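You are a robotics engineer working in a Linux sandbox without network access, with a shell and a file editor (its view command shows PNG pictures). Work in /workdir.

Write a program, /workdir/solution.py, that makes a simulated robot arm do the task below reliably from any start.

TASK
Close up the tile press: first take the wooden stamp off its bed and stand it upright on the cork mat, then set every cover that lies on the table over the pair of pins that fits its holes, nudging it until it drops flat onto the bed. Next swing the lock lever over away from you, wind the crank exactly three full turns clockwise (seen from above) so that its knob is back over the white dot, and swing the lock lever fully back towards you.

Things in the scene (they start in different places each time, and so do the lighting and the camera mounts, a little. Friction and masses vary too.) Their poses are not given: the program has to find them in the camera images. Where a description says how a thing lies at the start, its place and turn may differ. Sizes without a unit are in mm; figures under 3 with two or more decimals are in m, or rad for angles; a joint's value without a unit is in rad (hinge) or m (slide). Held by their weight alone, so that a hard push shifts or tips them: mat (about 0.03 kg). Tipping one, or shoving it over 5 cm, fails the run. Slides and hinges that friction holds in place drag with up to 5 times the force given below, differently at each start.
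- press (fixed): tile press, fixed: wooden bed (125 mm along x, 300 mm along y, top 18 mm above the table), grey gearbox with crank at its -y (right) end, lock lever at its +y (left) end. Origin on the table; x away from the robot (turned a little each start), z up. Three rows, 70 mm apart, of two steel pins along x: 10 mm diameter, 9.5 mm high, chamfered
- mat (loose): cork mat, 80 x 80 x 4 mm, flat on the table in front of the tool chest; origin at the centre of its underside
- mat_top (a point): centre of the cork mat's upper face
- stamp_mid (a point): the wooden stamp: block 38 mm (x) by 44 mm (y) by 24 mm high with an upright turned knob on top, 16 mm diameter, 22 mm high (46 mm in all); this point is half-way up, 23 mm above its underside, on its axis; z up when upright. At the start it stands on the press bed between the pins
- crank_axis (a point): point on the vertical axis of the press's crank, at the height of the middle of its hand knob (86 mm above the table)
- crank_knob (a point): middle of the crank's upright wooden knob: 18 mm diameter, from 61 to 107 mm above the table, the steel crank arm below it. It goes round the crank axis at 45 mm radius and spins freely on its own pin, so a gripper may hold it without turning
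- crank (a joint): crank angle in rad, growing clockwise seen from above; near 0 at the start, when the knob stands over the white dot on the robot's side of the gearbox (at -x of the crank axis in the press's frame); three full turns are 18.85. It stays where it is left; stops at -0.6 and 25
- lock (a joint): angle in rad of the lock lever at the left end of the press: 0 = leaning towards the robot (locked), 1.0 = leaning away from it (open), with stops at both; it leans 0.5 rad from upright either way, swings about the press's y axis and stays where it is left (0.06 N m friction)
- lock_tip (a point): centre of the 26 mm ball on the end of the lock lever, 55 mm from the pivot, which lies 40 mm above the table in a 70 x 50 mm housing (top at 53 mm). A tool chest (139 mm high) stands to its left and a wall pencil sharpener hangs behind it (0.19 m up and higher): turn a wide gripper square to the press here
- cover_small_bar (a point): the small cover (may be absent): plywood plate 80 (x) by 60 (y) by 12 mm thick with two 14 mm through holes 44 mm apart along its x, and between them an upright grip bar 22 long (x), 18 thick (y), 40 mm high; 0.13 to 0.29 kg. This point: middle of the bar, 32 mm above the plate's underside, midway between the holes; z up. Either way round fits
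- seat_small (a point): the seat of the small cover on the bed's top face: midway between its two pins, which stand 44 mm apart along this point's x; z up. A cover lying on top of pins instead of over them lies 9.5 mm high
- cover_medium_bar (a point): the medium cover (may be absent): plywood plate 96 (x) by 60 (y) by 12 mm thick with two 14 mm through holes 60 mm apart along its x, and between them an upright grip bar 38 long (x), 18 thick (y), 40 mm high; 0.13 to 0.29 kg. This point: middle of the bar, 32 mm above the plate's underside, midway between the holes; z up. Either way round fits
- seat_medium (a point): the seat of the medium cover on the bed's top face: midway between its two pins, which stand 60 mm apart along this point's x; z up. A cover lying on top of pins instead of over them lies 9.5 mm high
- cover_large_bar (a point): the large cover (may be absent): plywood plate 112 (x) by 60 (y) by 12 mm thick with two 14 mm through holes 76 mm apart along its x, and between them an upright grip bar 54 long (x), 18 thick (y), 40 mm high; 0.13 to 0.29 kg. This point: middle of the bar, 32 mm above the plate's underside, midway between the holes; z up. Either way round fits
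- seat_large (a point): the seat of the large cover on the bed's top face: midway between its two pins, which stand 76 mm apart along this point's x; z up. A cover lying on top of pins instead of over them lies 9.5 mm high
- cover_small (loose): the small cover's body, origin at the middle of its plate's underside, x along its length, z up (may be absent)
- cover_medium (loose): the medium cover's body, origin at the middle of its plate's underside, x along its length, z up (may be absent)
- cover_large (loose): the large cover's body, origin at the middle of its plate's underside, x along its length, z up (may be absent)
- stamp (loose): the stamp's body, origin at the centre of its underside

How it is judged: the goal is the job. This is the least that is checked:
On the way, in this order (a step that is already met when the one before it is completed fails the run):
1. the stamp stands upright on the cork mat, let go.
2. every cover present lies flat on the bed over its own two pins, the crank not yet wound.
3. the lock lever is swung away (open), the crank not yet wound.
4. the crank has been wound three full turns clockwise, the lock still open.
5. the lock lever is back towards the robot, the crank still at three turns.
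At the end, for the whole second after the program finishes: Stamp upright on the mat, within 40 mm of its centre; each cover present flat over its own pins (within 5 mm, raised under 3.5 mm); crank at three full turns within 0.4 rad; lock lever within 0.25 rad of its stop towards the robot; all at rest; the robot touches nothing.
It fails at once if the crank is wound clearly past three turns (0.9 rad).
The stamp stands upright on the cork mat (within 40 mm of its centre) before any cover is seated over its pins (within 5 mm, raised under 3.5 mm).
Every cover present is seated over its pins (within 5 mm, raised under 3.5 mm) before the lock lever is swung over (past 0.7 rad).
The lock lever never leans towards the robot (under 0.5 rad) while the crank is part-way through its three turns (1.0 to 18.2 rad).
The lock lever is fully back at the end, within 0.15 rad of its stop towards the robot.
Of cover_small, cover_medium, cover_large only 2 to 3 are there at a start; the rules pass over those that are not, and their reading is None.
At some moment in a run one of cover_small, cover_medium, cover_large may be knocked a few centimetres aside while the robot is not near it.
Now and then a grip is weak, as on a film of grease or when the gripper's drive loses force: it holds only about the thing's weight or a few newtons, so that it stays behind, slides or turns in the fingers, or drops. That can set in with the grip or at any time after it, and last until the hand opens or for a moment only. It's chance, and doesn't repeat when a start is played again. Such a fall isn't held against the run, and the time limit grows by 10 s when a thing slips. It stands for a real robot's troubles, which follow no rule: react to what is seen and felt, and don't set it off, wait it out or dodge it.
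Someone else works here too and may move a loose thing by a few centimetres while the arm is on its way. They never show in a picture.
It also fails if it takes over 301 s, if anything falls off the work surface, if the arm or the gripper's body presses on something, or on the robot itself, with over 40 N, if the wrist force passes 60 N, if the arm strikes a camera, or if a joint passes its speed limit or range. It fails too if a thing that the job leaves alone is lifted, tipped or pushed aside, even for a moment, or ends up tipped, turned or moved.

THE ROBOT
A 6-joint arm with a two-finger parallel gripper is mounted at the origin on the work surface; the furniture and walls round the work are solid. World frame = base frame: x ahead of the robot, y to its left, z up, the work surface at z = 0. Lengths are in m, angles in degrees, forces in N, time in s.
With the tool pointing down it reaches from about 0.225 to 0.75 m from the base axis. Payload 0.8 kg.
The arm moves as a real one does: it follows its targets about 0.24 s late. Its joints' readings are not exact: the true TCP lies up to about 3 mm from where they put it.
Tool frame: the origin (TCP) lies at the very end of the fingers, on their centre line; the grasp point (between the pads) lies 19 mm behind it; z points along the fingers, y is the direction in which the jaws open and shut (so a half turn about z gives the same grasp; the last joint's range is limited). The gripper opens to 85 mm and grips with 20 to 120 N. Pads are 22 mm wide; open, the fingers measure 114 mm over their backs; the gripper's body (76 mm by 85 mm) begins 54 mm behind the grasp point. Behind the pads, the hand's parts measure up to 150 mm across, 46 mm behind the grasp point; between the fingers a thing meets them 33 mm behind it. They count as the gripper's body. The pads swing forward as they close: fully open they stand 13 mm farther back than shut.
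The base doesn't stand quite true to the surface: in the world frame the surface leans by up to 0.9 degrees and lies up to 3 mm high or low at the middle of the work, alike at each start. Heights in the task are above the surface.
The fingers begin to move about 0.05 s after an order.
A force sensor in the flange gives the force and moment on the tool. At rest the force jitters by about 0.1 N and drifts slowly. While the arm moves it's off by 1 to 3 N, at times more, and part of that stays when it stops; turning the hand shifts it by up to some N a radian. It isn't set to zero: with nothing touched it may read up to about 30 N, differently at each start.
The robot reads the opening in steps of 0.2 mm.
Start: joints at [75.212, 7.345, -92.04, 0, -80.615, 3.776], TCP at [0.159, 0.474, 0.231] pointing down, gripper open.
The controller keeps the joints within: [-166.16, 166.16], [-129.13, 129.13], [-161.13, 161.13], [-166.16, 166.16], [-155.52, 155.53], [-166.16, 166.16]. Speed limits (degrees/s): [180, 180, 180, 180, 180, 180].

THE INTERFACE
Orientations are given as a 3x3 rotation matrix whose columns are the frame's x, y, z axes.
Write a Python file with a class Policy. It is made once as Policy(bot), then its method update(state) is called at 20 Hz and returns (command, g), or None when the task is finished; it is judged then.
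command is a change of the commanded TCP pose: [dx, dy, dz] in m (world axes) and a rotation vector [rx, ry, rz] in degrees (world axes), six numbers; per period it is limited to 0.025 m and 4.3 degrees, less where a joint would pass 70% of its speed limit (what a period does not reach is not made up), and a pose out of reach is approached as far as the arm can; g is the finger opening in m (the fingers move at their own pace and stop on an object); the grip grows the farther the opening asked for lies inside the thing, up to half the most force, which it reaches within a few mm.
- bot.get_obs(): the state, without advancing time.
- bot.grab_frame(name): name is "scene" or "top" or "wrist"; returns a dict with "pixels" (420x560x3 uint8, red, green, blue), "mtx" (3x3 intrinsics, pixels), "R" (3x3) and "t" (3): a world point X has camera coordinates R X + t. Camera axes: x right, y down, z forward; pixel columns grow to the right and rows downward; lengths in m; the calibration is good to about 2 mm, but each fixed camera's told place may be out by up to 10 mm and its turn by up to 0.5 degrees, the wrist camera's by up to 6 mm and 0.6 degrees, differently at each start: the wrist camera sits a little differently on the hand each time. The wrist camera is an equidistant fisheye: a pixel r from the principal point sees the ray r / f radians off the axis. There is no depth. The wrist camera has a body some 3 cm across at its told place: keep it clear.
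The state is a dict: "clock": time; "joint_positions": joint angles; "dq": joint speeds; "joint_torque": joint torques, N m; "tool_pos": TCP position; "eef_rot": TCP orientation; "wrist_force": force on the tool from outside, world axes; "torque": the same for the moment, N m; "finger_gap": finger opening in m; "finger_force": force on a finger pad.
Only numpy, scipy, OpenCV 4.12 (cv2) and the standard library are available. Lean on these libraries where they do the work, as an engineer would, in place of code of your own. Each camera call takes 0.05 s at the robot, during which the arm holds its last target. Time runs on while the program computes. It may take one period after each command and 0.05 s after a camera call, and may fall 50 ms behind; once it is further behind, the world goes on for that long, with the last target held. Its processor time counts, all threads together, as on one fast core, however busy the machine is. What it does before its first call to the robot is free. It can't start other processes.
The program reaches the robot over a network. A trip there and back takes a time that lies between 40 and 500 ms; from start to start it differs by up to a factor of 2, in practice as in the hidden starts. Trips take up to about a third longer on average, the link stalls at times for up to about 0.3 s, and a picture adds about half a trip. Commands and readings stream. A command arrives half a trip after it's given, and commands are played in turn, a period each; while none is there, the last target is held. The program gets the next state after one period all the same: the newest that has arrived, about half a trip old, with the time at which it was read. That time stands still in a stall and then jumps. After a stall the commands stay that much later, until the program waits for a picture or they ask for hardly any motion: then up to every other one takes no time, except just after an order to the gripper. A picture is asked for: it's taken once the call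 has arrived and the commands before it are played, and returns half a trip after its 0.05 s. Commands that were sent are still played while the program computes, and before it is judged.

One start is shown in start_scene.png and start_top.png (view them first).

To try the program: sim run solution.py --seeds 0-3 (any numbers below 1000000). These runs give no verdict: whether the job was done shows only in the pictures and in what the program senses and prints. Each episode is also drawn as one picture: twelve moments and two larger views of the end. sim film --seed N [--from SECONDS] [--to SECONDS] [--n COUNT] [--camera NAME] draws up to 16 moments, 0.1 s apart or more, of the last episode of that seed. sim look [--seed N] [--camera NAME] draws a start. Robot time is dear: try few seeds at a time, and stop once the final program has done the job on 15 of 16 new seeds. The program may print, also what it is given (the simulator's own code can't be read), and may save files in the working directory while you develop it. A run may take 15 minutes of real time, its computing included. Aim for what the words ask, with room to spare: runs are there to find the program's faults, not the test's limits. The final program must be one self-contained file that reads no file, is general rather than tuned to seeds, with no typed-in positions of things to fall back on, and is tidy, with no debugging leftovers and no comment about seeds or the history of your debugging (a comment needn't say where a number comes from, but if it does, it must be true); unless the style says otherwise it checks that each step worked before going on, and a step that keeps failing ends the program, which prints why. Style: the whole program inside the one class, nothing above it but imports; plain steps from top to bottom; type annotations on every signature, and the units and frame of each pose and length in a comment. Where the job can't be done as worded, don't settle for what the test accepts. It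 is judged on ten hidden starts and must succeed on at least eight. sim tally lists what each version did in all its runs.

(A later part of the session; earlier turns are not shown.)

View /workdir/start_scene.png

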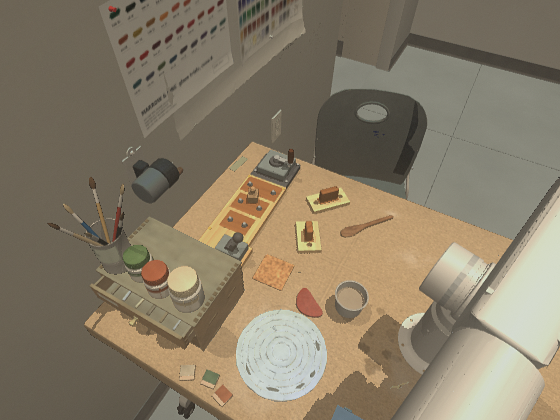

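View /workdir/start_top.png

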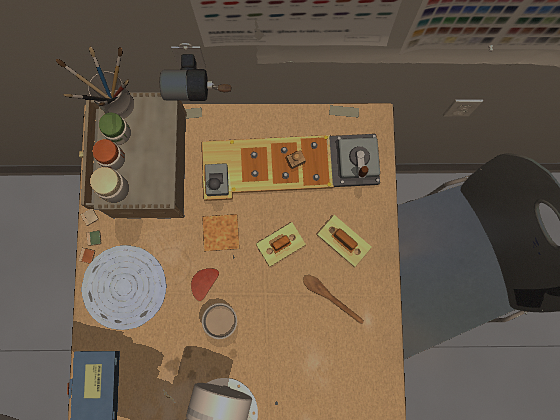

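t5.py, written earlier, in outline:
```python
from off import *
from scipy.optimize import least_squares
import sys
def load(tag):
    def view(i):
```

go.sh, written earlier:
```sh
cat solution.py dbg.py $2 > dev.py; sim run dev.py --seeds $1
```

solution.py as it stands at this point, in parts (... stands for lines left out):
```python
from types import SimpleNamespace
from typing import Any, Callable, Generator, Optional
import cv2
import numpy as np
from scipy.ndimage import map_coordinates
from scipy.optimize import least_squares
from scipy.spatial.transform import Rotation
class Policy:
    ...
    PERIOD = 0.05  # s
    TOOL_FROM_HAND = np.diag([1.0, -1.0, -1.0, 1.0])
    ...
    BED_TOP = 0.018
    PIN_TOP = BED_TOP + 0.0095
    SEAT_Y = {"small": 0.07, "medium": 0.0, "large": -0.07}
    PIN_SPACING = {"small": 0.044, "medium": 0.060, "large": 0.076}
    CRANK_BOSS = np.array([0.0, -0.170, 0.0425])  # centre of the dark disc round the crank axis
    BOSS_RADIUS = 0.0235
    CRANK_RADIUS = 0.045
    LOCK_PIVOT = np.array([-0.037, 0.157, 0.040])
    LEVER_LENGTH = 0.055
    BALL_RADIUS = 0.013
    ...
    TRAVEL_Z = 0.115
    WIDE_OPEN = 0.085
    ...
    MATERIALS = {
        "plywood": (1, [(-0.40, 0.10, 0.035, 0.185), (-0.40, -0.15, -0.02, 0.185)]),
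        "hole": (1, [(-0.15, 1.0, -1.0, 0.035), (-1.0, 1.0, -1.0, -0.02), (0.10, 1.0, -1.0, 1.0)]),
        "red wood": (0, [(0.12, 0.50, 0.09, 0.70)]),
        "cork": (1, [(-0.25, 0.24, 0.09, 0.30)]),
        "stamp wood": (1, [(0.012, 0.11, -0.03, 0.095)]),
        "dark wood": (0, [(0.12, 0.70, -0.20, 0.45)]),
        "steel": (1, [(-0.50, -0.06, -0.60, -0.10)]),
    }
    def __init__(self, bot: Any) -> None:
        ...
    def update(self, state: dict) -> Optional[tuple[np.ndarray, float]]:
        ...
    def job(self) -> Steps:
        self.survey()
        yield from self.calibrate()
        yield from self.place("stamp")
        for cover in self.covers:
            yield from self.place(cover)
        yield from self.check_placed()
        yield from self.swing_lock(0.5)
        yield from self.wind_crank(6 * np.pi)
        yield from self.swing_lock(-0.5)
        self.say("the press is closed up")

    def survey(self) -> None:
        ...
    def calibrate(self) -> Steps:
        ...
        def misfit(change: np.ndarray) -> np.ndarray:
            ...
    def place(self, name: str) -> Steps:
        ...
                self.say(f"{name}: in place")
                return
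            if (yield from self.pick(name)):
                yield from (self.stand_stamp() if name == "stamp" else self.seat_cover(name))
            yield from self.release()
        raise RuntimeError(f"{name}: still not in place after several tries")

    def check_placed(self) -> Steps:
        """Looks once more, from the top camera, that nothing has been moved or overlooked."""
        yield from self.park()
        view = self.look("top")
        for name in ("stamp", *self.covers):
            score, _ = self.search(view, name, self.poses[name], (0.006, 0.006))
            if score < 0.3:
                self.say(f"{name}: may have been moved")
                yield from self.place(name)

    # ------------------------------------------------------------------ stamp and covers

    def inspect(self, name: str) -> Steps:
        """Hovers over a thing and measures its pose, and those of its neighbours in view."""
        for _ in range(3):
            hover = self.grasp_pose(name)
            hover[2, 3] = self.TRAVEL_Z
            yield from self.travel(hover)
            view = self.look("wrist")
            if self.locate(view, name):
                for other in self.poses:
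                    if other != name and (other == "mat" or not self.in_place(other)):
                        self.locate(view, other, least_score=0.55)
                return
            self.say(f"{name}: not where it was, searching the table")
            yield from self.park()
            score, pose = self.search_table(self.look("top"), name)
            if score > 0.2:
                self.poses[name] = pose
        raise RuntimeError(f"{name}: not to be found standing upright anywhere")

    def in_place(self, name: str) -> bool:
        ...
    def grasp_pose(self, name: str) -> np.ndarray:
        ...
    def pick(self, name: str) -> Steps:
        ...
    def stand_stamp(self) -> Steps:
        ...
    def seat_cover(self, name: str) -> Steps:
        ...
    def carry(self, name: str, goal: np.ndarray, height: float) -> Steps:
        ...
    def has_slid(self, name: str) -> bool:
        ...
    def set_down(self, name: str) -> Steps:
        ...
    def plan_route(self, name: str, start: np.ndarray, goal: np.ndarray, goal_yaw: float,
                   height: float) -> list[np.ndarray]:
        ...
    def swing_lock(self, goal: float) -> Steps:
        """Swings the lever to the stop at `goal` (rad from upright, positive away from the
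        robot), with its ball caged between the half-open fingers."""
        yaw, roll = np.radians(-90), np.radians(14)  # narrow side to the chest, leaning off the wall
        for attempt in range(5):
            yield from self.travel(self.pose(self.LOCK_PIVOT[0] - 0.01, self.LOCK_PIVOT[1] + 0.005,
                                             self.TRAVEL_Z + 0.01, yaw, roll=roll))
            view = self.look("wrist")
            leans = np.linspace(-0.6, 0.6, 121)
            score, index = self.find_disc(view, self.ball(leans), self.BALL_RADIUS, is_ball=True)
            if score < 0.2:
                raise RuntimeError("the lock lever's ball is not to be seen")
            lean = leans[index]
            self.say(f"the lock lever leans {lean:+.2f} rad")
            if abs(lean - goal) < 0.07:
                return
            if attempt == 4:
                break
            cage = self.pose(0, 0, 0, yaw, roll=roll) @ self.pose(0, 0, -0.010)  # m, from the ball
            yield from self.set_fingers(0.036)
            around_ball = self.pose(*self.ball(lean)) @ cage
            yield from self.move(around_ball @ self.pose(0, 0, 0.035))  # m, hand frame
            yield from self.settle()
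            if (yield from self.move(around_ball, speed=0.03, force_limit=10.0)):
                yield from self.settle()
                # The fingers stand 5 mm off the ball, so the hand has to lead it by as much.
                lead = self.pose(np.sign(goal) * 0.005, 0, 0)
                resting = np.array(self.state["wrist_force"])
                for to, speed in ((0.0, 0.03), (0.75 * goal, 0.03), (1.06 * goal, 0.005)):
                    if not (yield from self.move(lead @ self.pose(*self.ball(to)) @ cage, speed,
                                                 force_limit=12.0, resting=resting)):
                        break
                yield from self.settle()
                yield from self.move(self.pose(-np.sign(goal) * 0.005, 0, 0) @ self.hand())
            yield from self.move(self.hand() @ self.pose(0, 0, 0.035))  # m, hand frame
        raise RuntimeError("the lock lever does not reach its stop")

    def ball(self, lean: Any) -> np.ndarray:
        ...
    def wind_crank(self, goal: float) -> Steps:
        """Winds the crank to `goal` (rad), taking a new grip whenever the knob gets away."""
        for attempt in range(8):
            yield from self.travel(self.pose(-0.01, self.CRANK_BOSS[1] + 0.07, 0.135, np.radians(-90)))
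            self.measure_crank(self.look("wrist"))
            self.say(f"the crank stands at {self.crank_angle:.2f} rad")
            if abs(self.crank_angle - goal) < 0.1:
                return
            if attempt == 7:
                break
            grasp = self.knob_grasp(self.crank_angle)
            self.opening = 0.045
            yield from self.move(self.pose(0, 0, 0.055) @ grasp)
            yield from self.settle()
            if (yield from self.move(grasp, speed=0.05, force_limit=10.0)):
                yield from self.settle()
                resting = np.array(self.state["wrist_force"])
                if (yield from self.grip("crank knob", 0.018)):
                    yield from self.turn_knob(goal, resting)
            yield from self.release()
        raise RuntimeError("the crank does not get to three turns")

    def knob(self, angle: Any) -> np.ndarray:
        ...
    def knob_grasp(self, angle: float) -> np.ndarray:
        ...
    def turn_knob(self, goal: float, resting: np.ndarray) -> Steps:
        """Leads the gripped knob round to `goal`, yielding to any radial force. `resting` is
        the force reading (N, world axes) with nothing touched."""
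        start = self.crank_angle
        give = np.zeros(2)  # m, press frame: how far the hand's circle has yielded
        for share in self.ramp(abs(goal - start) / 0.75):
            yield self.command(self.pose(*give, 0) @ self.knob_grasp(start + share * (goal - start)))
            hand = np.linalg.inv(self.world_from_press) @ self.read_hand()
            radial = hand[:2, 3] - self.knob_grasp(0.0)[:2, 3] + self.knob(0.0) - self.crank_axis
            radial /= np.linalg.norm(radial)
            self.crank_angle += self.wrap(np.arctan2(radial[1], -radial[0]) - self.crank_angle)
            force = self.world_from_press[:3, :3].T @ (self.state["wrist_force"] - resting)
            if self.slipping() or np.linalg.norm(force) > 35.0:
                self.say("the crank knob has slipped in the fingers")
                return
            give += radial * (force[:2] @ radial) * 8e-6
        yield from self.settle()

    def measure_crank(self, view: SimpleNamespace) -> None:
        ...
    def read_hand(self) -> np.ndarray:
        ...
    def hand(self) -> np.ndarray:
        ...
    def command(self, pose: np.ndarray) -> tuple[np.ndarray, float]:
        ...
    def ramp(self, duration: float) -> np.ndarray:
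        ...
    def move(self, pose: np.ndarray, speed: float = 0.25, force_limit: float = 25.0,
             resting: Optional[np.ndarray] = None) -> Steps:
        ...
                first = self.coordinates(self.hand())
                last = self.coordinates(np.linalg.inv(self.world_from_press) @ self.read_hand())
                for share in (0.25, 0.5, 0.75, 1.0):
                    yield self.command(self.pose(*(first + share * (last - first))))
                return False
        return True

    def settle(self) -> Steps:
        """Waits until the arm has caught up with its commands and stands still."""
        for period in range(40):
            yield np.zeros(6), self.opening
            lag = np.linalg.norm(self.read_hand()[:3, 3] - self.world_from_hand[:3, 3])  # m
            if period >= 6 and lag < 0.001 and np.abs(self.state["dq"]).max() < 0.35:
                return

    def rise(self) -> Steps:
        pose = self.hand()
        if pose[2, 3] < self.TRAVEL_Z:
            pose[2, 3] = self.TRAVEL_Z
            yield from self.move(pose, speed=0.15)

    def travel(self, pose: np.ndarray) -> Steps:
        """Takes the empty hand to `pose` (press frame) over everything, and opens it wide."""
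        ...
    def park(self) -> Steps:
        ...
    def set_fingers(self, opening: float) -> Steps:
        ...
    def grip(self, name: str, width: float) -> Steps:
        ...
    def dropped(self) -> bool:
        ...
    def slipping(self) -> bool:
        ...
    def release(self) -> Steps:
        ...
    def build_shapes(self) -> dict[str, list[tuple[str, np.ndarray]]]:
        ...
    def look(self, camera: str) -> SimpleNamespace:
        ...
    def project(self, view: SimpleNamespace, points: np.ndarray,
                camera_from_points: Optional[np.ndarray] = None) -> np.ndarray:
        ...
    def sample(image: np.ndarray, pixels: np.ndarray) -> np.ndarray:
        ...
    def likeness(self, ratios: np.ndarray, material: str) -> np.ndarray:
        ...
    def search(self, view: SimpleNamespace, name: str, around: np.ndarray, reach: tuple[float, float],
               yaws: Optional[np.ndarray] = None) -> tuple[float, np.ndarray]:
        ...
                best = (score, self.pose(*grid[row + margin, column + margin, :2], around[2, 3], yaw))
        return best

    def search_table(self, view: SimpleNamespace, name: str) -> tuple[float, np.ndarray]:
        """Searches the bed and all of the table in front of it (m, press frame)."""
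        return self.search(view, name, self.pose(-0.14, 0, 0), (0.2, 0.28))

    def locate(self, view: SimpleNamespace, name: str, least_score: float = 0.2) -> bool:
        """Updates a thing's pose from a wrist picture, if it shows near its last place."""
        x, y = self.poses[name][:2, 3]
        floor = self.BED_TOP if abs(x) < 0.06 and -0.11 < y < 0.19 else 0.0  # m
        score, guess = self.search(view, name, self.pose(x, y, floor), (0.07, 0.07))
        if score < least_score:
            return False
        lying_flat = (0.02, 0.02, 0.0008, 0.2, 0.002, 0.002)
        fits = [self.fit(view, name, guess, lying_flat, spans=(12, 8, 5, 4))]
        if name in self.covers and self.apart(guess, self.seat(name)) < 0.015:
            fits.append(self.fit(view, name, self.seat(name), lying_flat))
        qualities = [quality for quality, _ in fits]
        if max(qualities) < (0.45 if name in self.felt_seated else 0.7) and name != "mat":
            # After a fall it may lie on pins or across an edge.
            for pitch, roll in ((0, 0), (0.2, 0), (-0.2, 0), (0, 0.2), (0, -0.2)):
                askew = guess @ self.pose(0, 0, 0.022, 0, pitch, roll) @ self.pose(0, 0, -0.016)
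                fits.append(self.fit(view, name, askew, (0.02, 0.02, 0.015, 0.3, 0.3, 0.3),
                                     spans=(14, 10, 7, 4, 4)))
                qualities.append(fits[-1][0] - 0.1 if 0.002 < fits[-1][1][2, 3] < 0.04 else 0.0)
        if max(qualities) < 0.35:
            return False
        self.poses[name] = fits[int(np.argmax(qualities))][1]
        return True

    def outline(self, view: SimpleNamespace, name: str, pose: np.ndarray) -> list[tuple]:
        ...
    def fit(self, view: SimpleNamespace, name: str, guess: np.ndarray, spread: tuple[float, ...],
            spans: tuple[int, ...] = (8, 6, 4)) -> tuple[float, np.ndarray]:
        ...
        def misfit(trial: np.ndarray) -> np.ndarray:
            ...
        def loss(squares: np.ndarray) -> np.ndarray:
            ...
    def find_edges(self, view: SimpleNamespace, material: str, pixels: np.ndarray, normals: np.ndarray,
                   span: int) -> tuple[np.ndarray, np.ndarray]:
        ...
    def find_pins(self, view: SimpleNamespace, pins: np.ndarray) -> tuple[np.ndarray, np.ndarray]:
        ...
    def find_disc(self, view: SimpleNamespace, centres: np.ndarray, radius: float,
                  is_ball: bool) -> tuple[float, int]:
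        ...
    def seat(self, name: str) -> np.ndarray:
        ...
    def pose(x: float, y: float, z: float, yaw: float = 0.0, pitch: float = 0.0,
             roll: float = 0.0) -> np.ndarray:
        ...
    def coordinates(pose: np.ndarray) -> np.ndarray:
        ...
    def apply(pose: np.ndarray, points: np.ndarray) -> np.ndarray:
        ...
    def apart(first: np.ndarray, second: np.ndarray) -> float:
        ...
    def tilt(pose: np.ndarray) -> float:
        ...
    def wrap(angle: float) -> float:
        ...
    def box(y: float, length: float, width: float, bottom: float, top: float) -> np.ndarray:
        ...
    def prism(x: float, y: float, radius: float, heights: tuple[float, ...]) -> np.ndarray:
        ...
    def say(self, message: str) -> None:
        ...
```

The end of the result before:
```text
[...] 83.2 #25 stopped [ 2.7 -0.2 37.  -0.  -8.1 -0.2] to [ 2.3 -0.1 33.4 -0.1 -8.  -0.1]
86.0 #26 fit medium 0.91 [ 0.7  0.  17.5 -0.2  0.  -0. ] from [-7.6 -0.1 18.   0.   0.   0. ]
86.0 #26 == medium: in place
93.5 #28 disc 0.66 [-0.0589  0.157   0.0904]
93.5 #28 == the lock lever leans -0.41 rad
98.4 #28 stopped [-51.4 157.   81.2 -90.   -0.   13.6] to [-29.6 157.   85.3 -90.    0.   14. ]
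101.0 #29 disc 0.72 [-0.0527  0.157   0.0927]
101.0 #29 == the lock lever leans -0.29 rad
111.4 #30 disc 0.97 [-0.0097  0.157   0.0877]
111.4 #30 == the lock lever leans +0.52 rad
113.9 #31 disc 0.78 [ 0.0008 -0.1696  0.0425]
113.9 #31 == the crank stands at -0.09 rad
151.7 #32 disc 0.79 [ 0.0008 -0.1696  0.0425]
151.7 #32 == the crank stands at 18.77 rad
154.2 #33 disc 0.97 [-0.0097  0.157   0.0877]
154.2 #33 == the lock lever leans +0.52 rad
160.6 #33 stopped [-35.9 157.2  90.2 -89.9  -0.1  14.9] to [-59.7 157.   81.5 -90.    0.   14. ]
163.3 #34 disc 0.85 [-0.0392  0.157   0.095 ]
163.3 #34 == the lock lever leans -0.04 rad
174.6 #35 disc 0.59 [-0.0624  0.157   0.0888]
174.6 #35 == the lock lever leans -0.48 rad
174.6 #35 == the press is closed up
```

```bash
cd /workdir; cat > pl.py <<'E'
from t5 import *
import matplotlib; matplotlib.use('Agg'); import matplotlib.pyplot as plt
D,p,view=load(sys.argv[1]); W=np.linalg.inv(D['wp']); L=D['log']
t=np.array([s['clock'] for s,_,_ in L]); cmd=np.array([h[:3,3] for _,h,_ in L])*1000; pos=np.array([p.apply(W,s['tool_pos']) for s,_,_ in L])*1000; F=np.array([W[:3,:3]@s['wrist_force'] for s,_,_ in L])
R=np.array(sys.argv[2:],float).reshape(-1,2); fig,ax=plt.subplots(3,len(R),figsize=(18,11),squeeze=False)
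for k,(a,b) in enumerate(R):
    m=(t>a)&(t<b); ax[0,k].plot(t[m],cmd[m]-cmd[m][0],':'); ax[0,k].set_prop_cycle(None); ax[0,k].plot(t[m],pos[m]-cmd[m][0]); ax[1,k].plot(t[m],F[m]-F[m][0]); ax[2,k].plot(t[m],np.array([[s['finger_gap']*1000,s['finger_force']] for s,_,_ in L])[m])
    for x in ax[:,k]: x.grid()
plt.tight_layout(); plt.savefig('m.png')
E
python3 pl.py 7 96 100 116.5 150 158.5 162 168.5 174
```

View /workdir/m.png

View /workdir/pics/film_8_1.png

```text
Traceback (most recent call last):
  File "/workdir/pl.py", line 2, in <module>
    import matplotlib; matplotlib.use('Agg'); import matplotlib.pyplot as plt
    ^^^^^^^^^^^^^^^^^
ModuleNotFoundError: No module named 'matplotlib'
```

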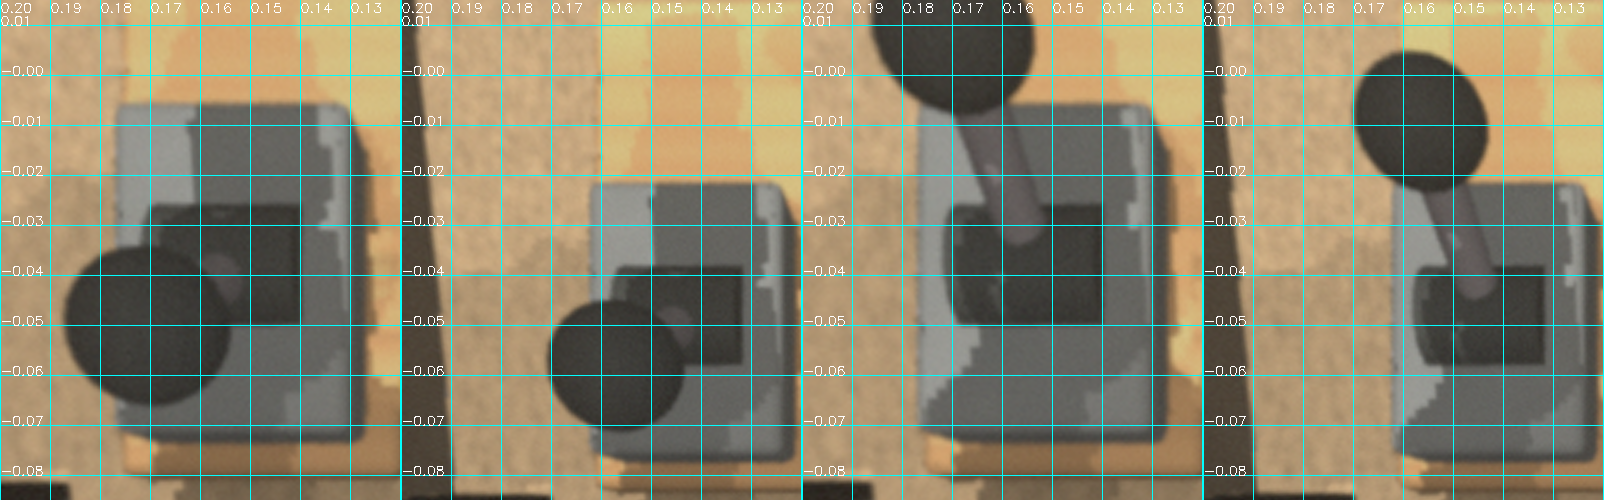

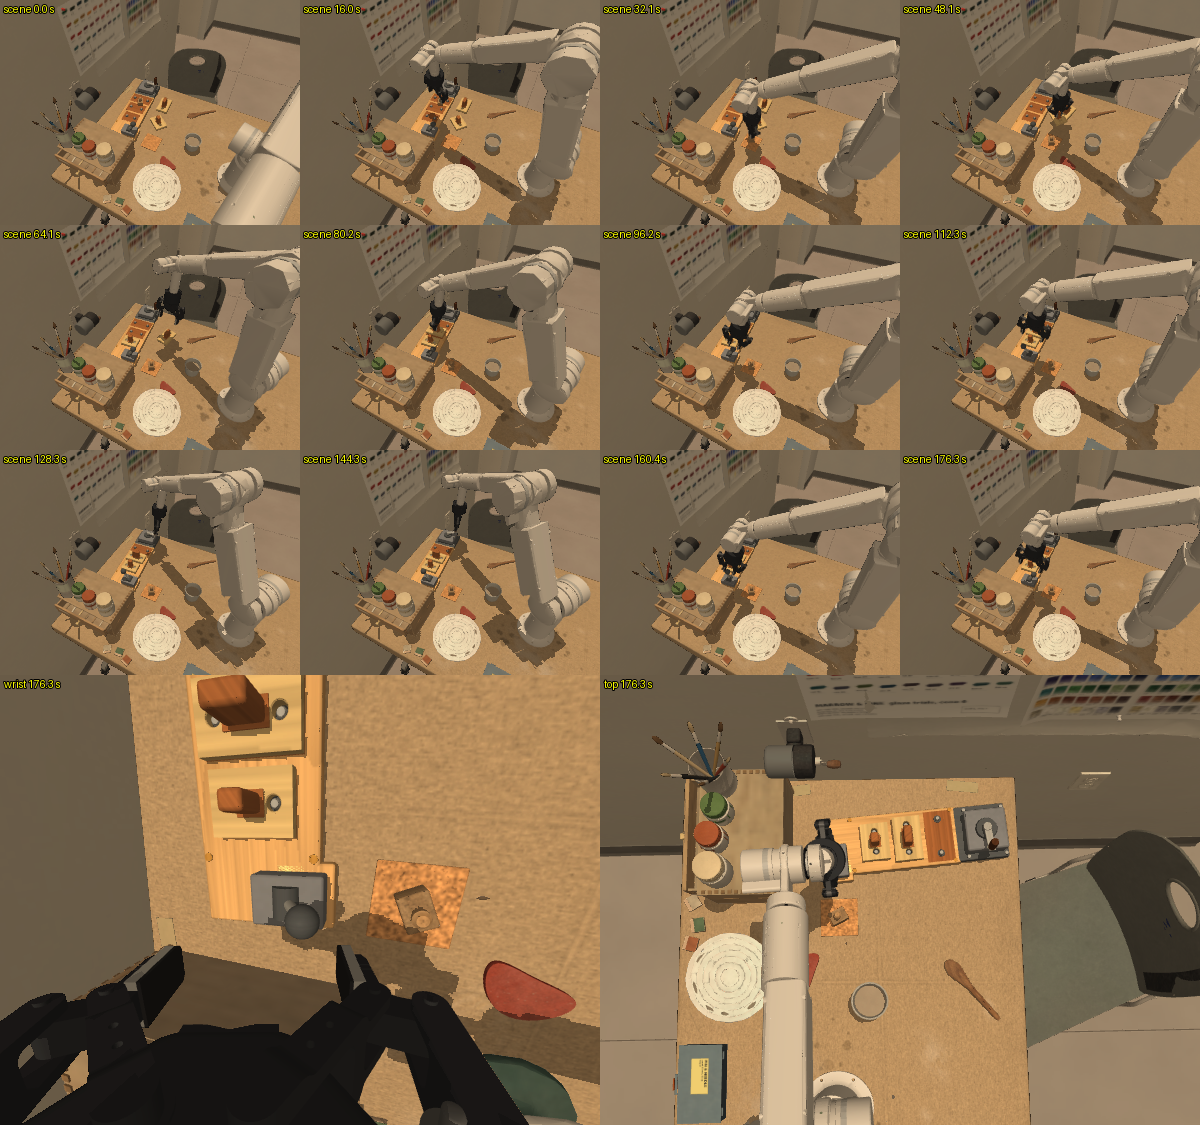

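```bash
cd /workdir; cat > pl.py <<'E'
from t5 import *
D,p,view=load(sys.argv[1]); W=np.linalg.inv(D['wp']); L=D['log']
t=np.array([s['clock'] for s,_,_ in L]); cmd=np.array([h[:3,3] for _,h,_ in L])*1000; pos=np.array([p.apply(W,s['tool_pos']) for s,_,_ in L])*1000; F=np.array([W[:3,:3]@s['wrist_force'] for s,_,_ in L]); G=np.array([[s['finger_gap']*1000,s['finger_force']] for s,_,_ in L])
R=np.array(sys.argv[2:],float).reshape(-1,2); w=1800//len(R)
def plot(t,Y,h=330):
    im=np.full((h,w,3),255,np.uint8); lo,hi=Y.min()-1,Y.max()+1
    X=40+(t-t[0])/(t[-1]-t[0])*(w-50); f=lambda y:h-15-(y-lo)/(hi-lo)*(h-25)
    for y in np.linspace(lo,hi,7): cv2.line(im,(40,int(f(y))),(w,int(f(y))),(220,)*3); cv2.putText(im,'%.0f'%y,(0,int(f(y))+4),0,.45,0)
    for i in np.linspace(0,len(t)-1,6).astype(int)[:-1]: cv2.putText(im,'%.1f'%t[i],(int(X[i]),h-2),0,.45,0)
    for k in range(Y.shape[1]): cv2.polylines(im,[np.c_[X,f(Y[:,k])].astype(np.int32)],False,[(0,0,255),(0,160,0),(255,0,0)][k%3],1 if k>2 else 2)
    return im
cols=[]
for a,b in R:
    m=(t>a)&(t<b); cols.append(np.vstack([plot(t[m],np.c_[pos[m],cmd[m]]-np.tile(cmd[m][0],2)),plot(t[m],F[m]-F[m][0]),plot(t[m],G[m],200)]))
cv2.imwrite('m.png',np.hstack(cols))
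E
python3 pl.py 7 96 100 116.5 150 158.5 162 168.5 174
```

View /workdir/m.png

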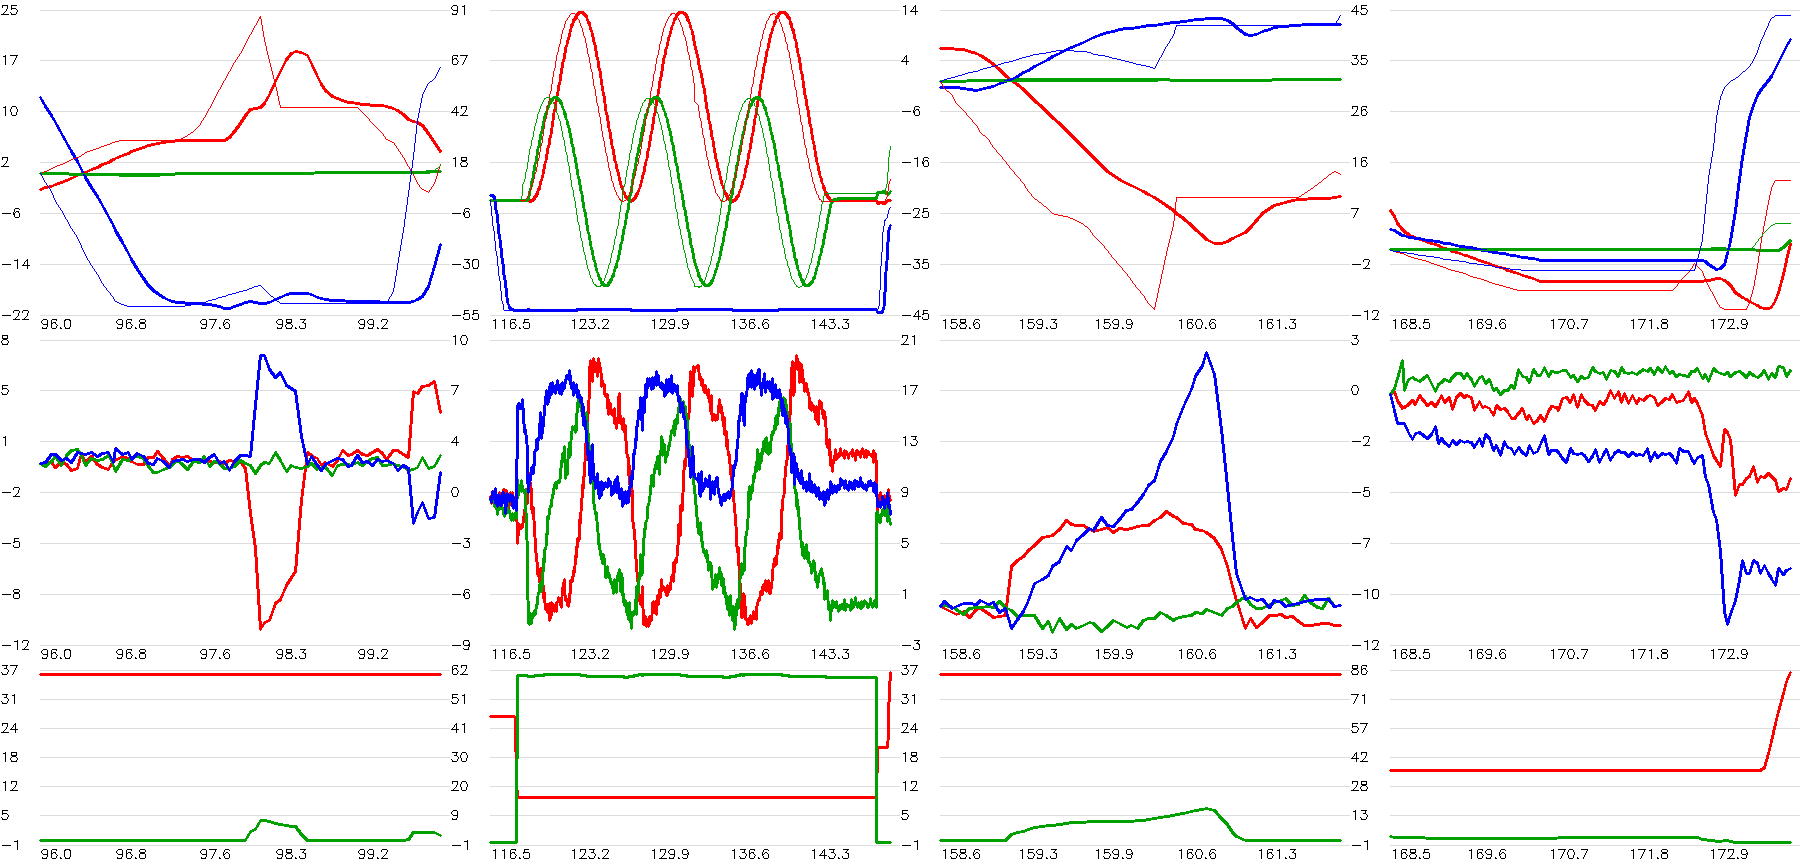

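```bash
cd /workdir; python3 - <<'E'
s=open('solution.py').read()
def rep(a,b):
    global s
    assert a in s,a
    s=s.replace(a,b)
rep("self.pose(0, 0, -0.010)  # m, from the ball","self.pose(0, 0, -0.013)  # m, from the ball")
rep('''                for to, speed in ((0.0, 0.03), (0.75 * goal, 0.03), (1.06 * goal, 0.005)):
                    if not (yield from self.move(lead @ self.pose(*self.ball(to)) @ cage, speed,
                                                 force_limit=12.0, resting=resting)):
''','''                for to, speed in ((0.0, 0.02), (0.8 * goal, 0.02), (1.15 * goal, 0.005)):  # rad, m/s
                    if not (yield from self.move(lead @ self.pose(*self.ball(to)) @ cage, speed,
                                                 force_limit=20.0, resting=resting)):
''')
rep("self.pose(-np.sign(goal) * 0.005, 0, 0) @ self.hand())","self.pose(*self.ball(goal)) @ cage, speed=0.02)")
rep('''                    if not (yield from self.move(lead @ self.pose(*self.ball(to)) @ cage, speed,
                                                 force_limit=20.0, resting=resting)):
                        break
                yield from self.settle()
                yield from self.move(self.pose(*self.ball(goal)) @ cage, speed=0.02)
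''','''                    if not (yield from self.move(lead @ self.pose(*self.ball(to)) @ cage, speed,
                                                 force_limit=20.0, resting=resting)):
                        break
                yield from self.settle()
                yield from self.move(np.linalg.inv(lead) @ self.hand(), speed=0.02)
                yield from self.set_fingers(0.046)
''')
a=s.index('    def settle('); b=s.index('    def rise(')
s=s[:a]+'''    def settle(self) -> Steps:
        """Waits until the arm stands still, at its target or held off it by a load."""
        since = self.state["clock"]
        for _ in range(50):
            yield np.zeros(6), self.opening
            lag = np.linalg.norm(self.read_hand()[:3, 3] - self.world_from_hand[:3, 3])  # m
            waited = self.state["clock"] - since
            if waited > (0.35 if lag < 0.001 else 0.9) and np.abs(self.state["dq"]).max() < 0.35:
                return

'''+s[b:]
a=s.index('    def check_placed('); b=s.index('    # ------------------------------------------------------------------ stamp and covers')
s=s[:a]+s[b:]
rep('''        yield from self.check_placed()
''','''        for name in reversed(["stamp", *self.covers[:-1]]):  # in case any was moved meanwhile
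            yield from self.place(name)
''')
rep("self.locate(view, other, least_score=0.55)","self.locate(view, other, least_score=0.55, least_quality=0.75)")
rep("name: str, least_score: float = 0.2) -> bool:","name: str, least_score: float = 0.2,\n               least_quality: float = 0.35) -> bool:")
rep("if max(qualities) < 0.35:","if max(qualities) < least_quality:")
rep('''        start = self.crank_angle
''','''        start = self.crank_angle
        goal += 0.05 * np.sign(goal - start)  # the arm yields by about this much to the crank's drag
''')
rep("abs(goal - start) / 0.75","abs(goal - start) / 0.8")
rep('''            give += radial * (force[:2] @ radial) * 8e-6
        yield from self.settle()
''','''            give += radial * (force[:2] @ radial) * 8e-6  # m per N and period
''')
rep("abs(self.crank_angle - goal) < 0.1:","abs(self.crank_angle - goal) < 0.12:")
open('solution.py','w').write(s)
E
sh go.sh 20-23
```

```text
seed 20: ran (219.79 s, 8.76 s of it while the program computed)
  peaks (forces smoothed over 0.04 s; joint_speed as a share of its limit): {'wrist_N': 19.18, 'joint_speed': 0.51}; upsets: ['mat was moved 26 mm at 3.1 s']
  printed:
    tag 8
       0.0 s  found the press, the stamp, the mat and the covers ['medium', 'large']
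      15.9 s  calibrated on 36 pin sightings, 0.18 px off
      36.3 s  stamp: in place
      60.3 s  medium: in place
      84.4 s  large: in place
      87.9 s  medium: has moved
     104.8 s  medium: rests on the pins, nudging it
     108.5 s  medium: rests on the pins, nudging it
     112.7 s  medium: rests on the pins, nudging it
     130.7 s  medium: rests on the pins, nudging it
     134.2 s  medium: rests on the pins, nudging it
     138.1 s  medium: rests on the pins, nudging it
     156.2 s  medium: rests on the pins, nudging it
     159.7 s  medium: rests on the pins, nudging it
     163.6 s  medium: rests on the pins, nudging it
     175.9 s  medium: is slipping or has met something, setting it down
     188.9 s  medium: is slipping or has met something, setting it down
     208.1 s  medium: rests on the pins, nudging it
     211.6 s  medium: rests on the pins, nudging it
     215.3 s  medium: rests on the pins, nudging it
    Giving up: medium: still not in place after several tries
seed 21: ran (191.38 s, 4.07 s of it while the program computed)
  peaks (forces smoothed over 0.04 s; joint_speed as a share of its limit): {'wrist_N': 28.68, 'joint_speed': 0.6}; upsets: ['cover_small knocked at 35.0 s']
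  printed:
    tag 11
       0.0 s  found the press, the stamp, the mat and the covers ['small', 'medium', 'large']
      17.0 s  calibrated on 36 pin sightings, 0.13 px off
      38.3 s  stamp: in place
      66.7 s  small: in place
      91.3 s  medium: in place
     115.6 s  large: in place
     117.4 s  medium: in place
     119.3 s  small: in place
     122.8 s  stamp: in place
     125.1 s  the lock lever leans -0.47 rad
     137.8 s  the lock lever leans +0.53 rad
     140.5 s  the crank stands at -0.04 rad
     173.4 s  the crank stands at 18.87 rad
     176.1 s  the lock lever leans +0.53 rad
     189.5 s  the lock lever leans -0.47 rad
     189.5 s  the press is closed up
seed 22: ran (294.78 s, 8.95 s of it while the program computed)
  peaks (forces smoothed over 0.04 s; joint_speed as a share of its limit): {'wrist_N': 27.34, 'joint_speed': 0.57}
  printed:
    tag 9
       0.0 s  found the press, the stamp, the mat and the covers ['small', 'medium', 'large']
      15.9 s  calibrated on 36 pin sightings, 0.15 px off
      23.5 s  stamp: is slipping or has met something, setting it down
      35.7 s  stamp: is slipping or has met something, setting it down
      48.0 s  stamp: is slipping or has met something, setting it down
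      59.1 s  stamp: no firm grip (14.3 mm, 13 N)
      66.9 s  stamp: no firm grip (14.3 mm, 12 N)
      88.8 s  stamp: in place
     115.9 s  small: in place
     124.2 s  medium: no firm grip (17.7 mm, 13 N)
     147.6 s  medium: in place
     170.6 s  large: in place
     174.3 s  medium: has moved
     185.1 s  medium: is slipping or has met something, setting it down
     221.9 s  medium: in place
     223.8 s  small: in place
     227.5 s  stamp: in place
     230.0 s  the lock lever leans -0.41 rad
     242.2 s  the lock lever leans +0.54 rad
     244.6 s  the crank stands at 0.01 rad
     277.6 s  the crank stands at 18.82 rad
     280.0 s  the lock lever leans +0.54 rad
     293.0 s  the lock lever leans -0.47 rad
     293.0 s  the press is closed up
seed 23: ran (243.22 s, 6.67 s of it while the program computed)
  peaks (forces smoothed over 0.04 s; joint_speed as a share of its limit): {'wrist_N': 27.11, 'joint_speed': 0.48}; upsets: ['mat was moved 27 mm at 2.9 s', 'cover_large knocked at 28.4 s']
  printed:
    tag 10
       0.0 s  found the press, the stamp, the mat and the covers ['small', 'medium', 'large']
      15.8 s  calibrated on 36 pin sightings, 0.12 px off
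      36.4 s  stamp: in place
      63.1 s  small: in place
      89.5 s  medium: in place
     113.3 s  large: in place
     116.8 s  medium: has moved
     127.5 s  medium: is slipping or has met something, setting it down
     131.4 s  medium: not where it was, searching the table
     170.9 s  medium: in place
     173.0 s  small: in place
     176.5 s  stamp: in place
     178.7 s  the lock lever leans -0.41 rad
     190.6 s  the lock lever leans +0.52 rad
     193.1 s  the crank stands at -0.00 rad
     225.7 s  the crank stands at 18.83 rad
     228.2 s  the lock lever leans +0.53 rad
     241.4 s  the lock lever leans -0.48 rad
     241.4 s  the press is closed up
seed 20 drawn, picture: /workdir/pics/film_12_20.png
seed 21 drawn, picture: /workdir/pics/film_12_21.png
seed 22 drawn, picture: /workdir/pics/film_12_22.png
seed 23 drawn, picture: /workdir/pics/film_12_23.png
4 run
```

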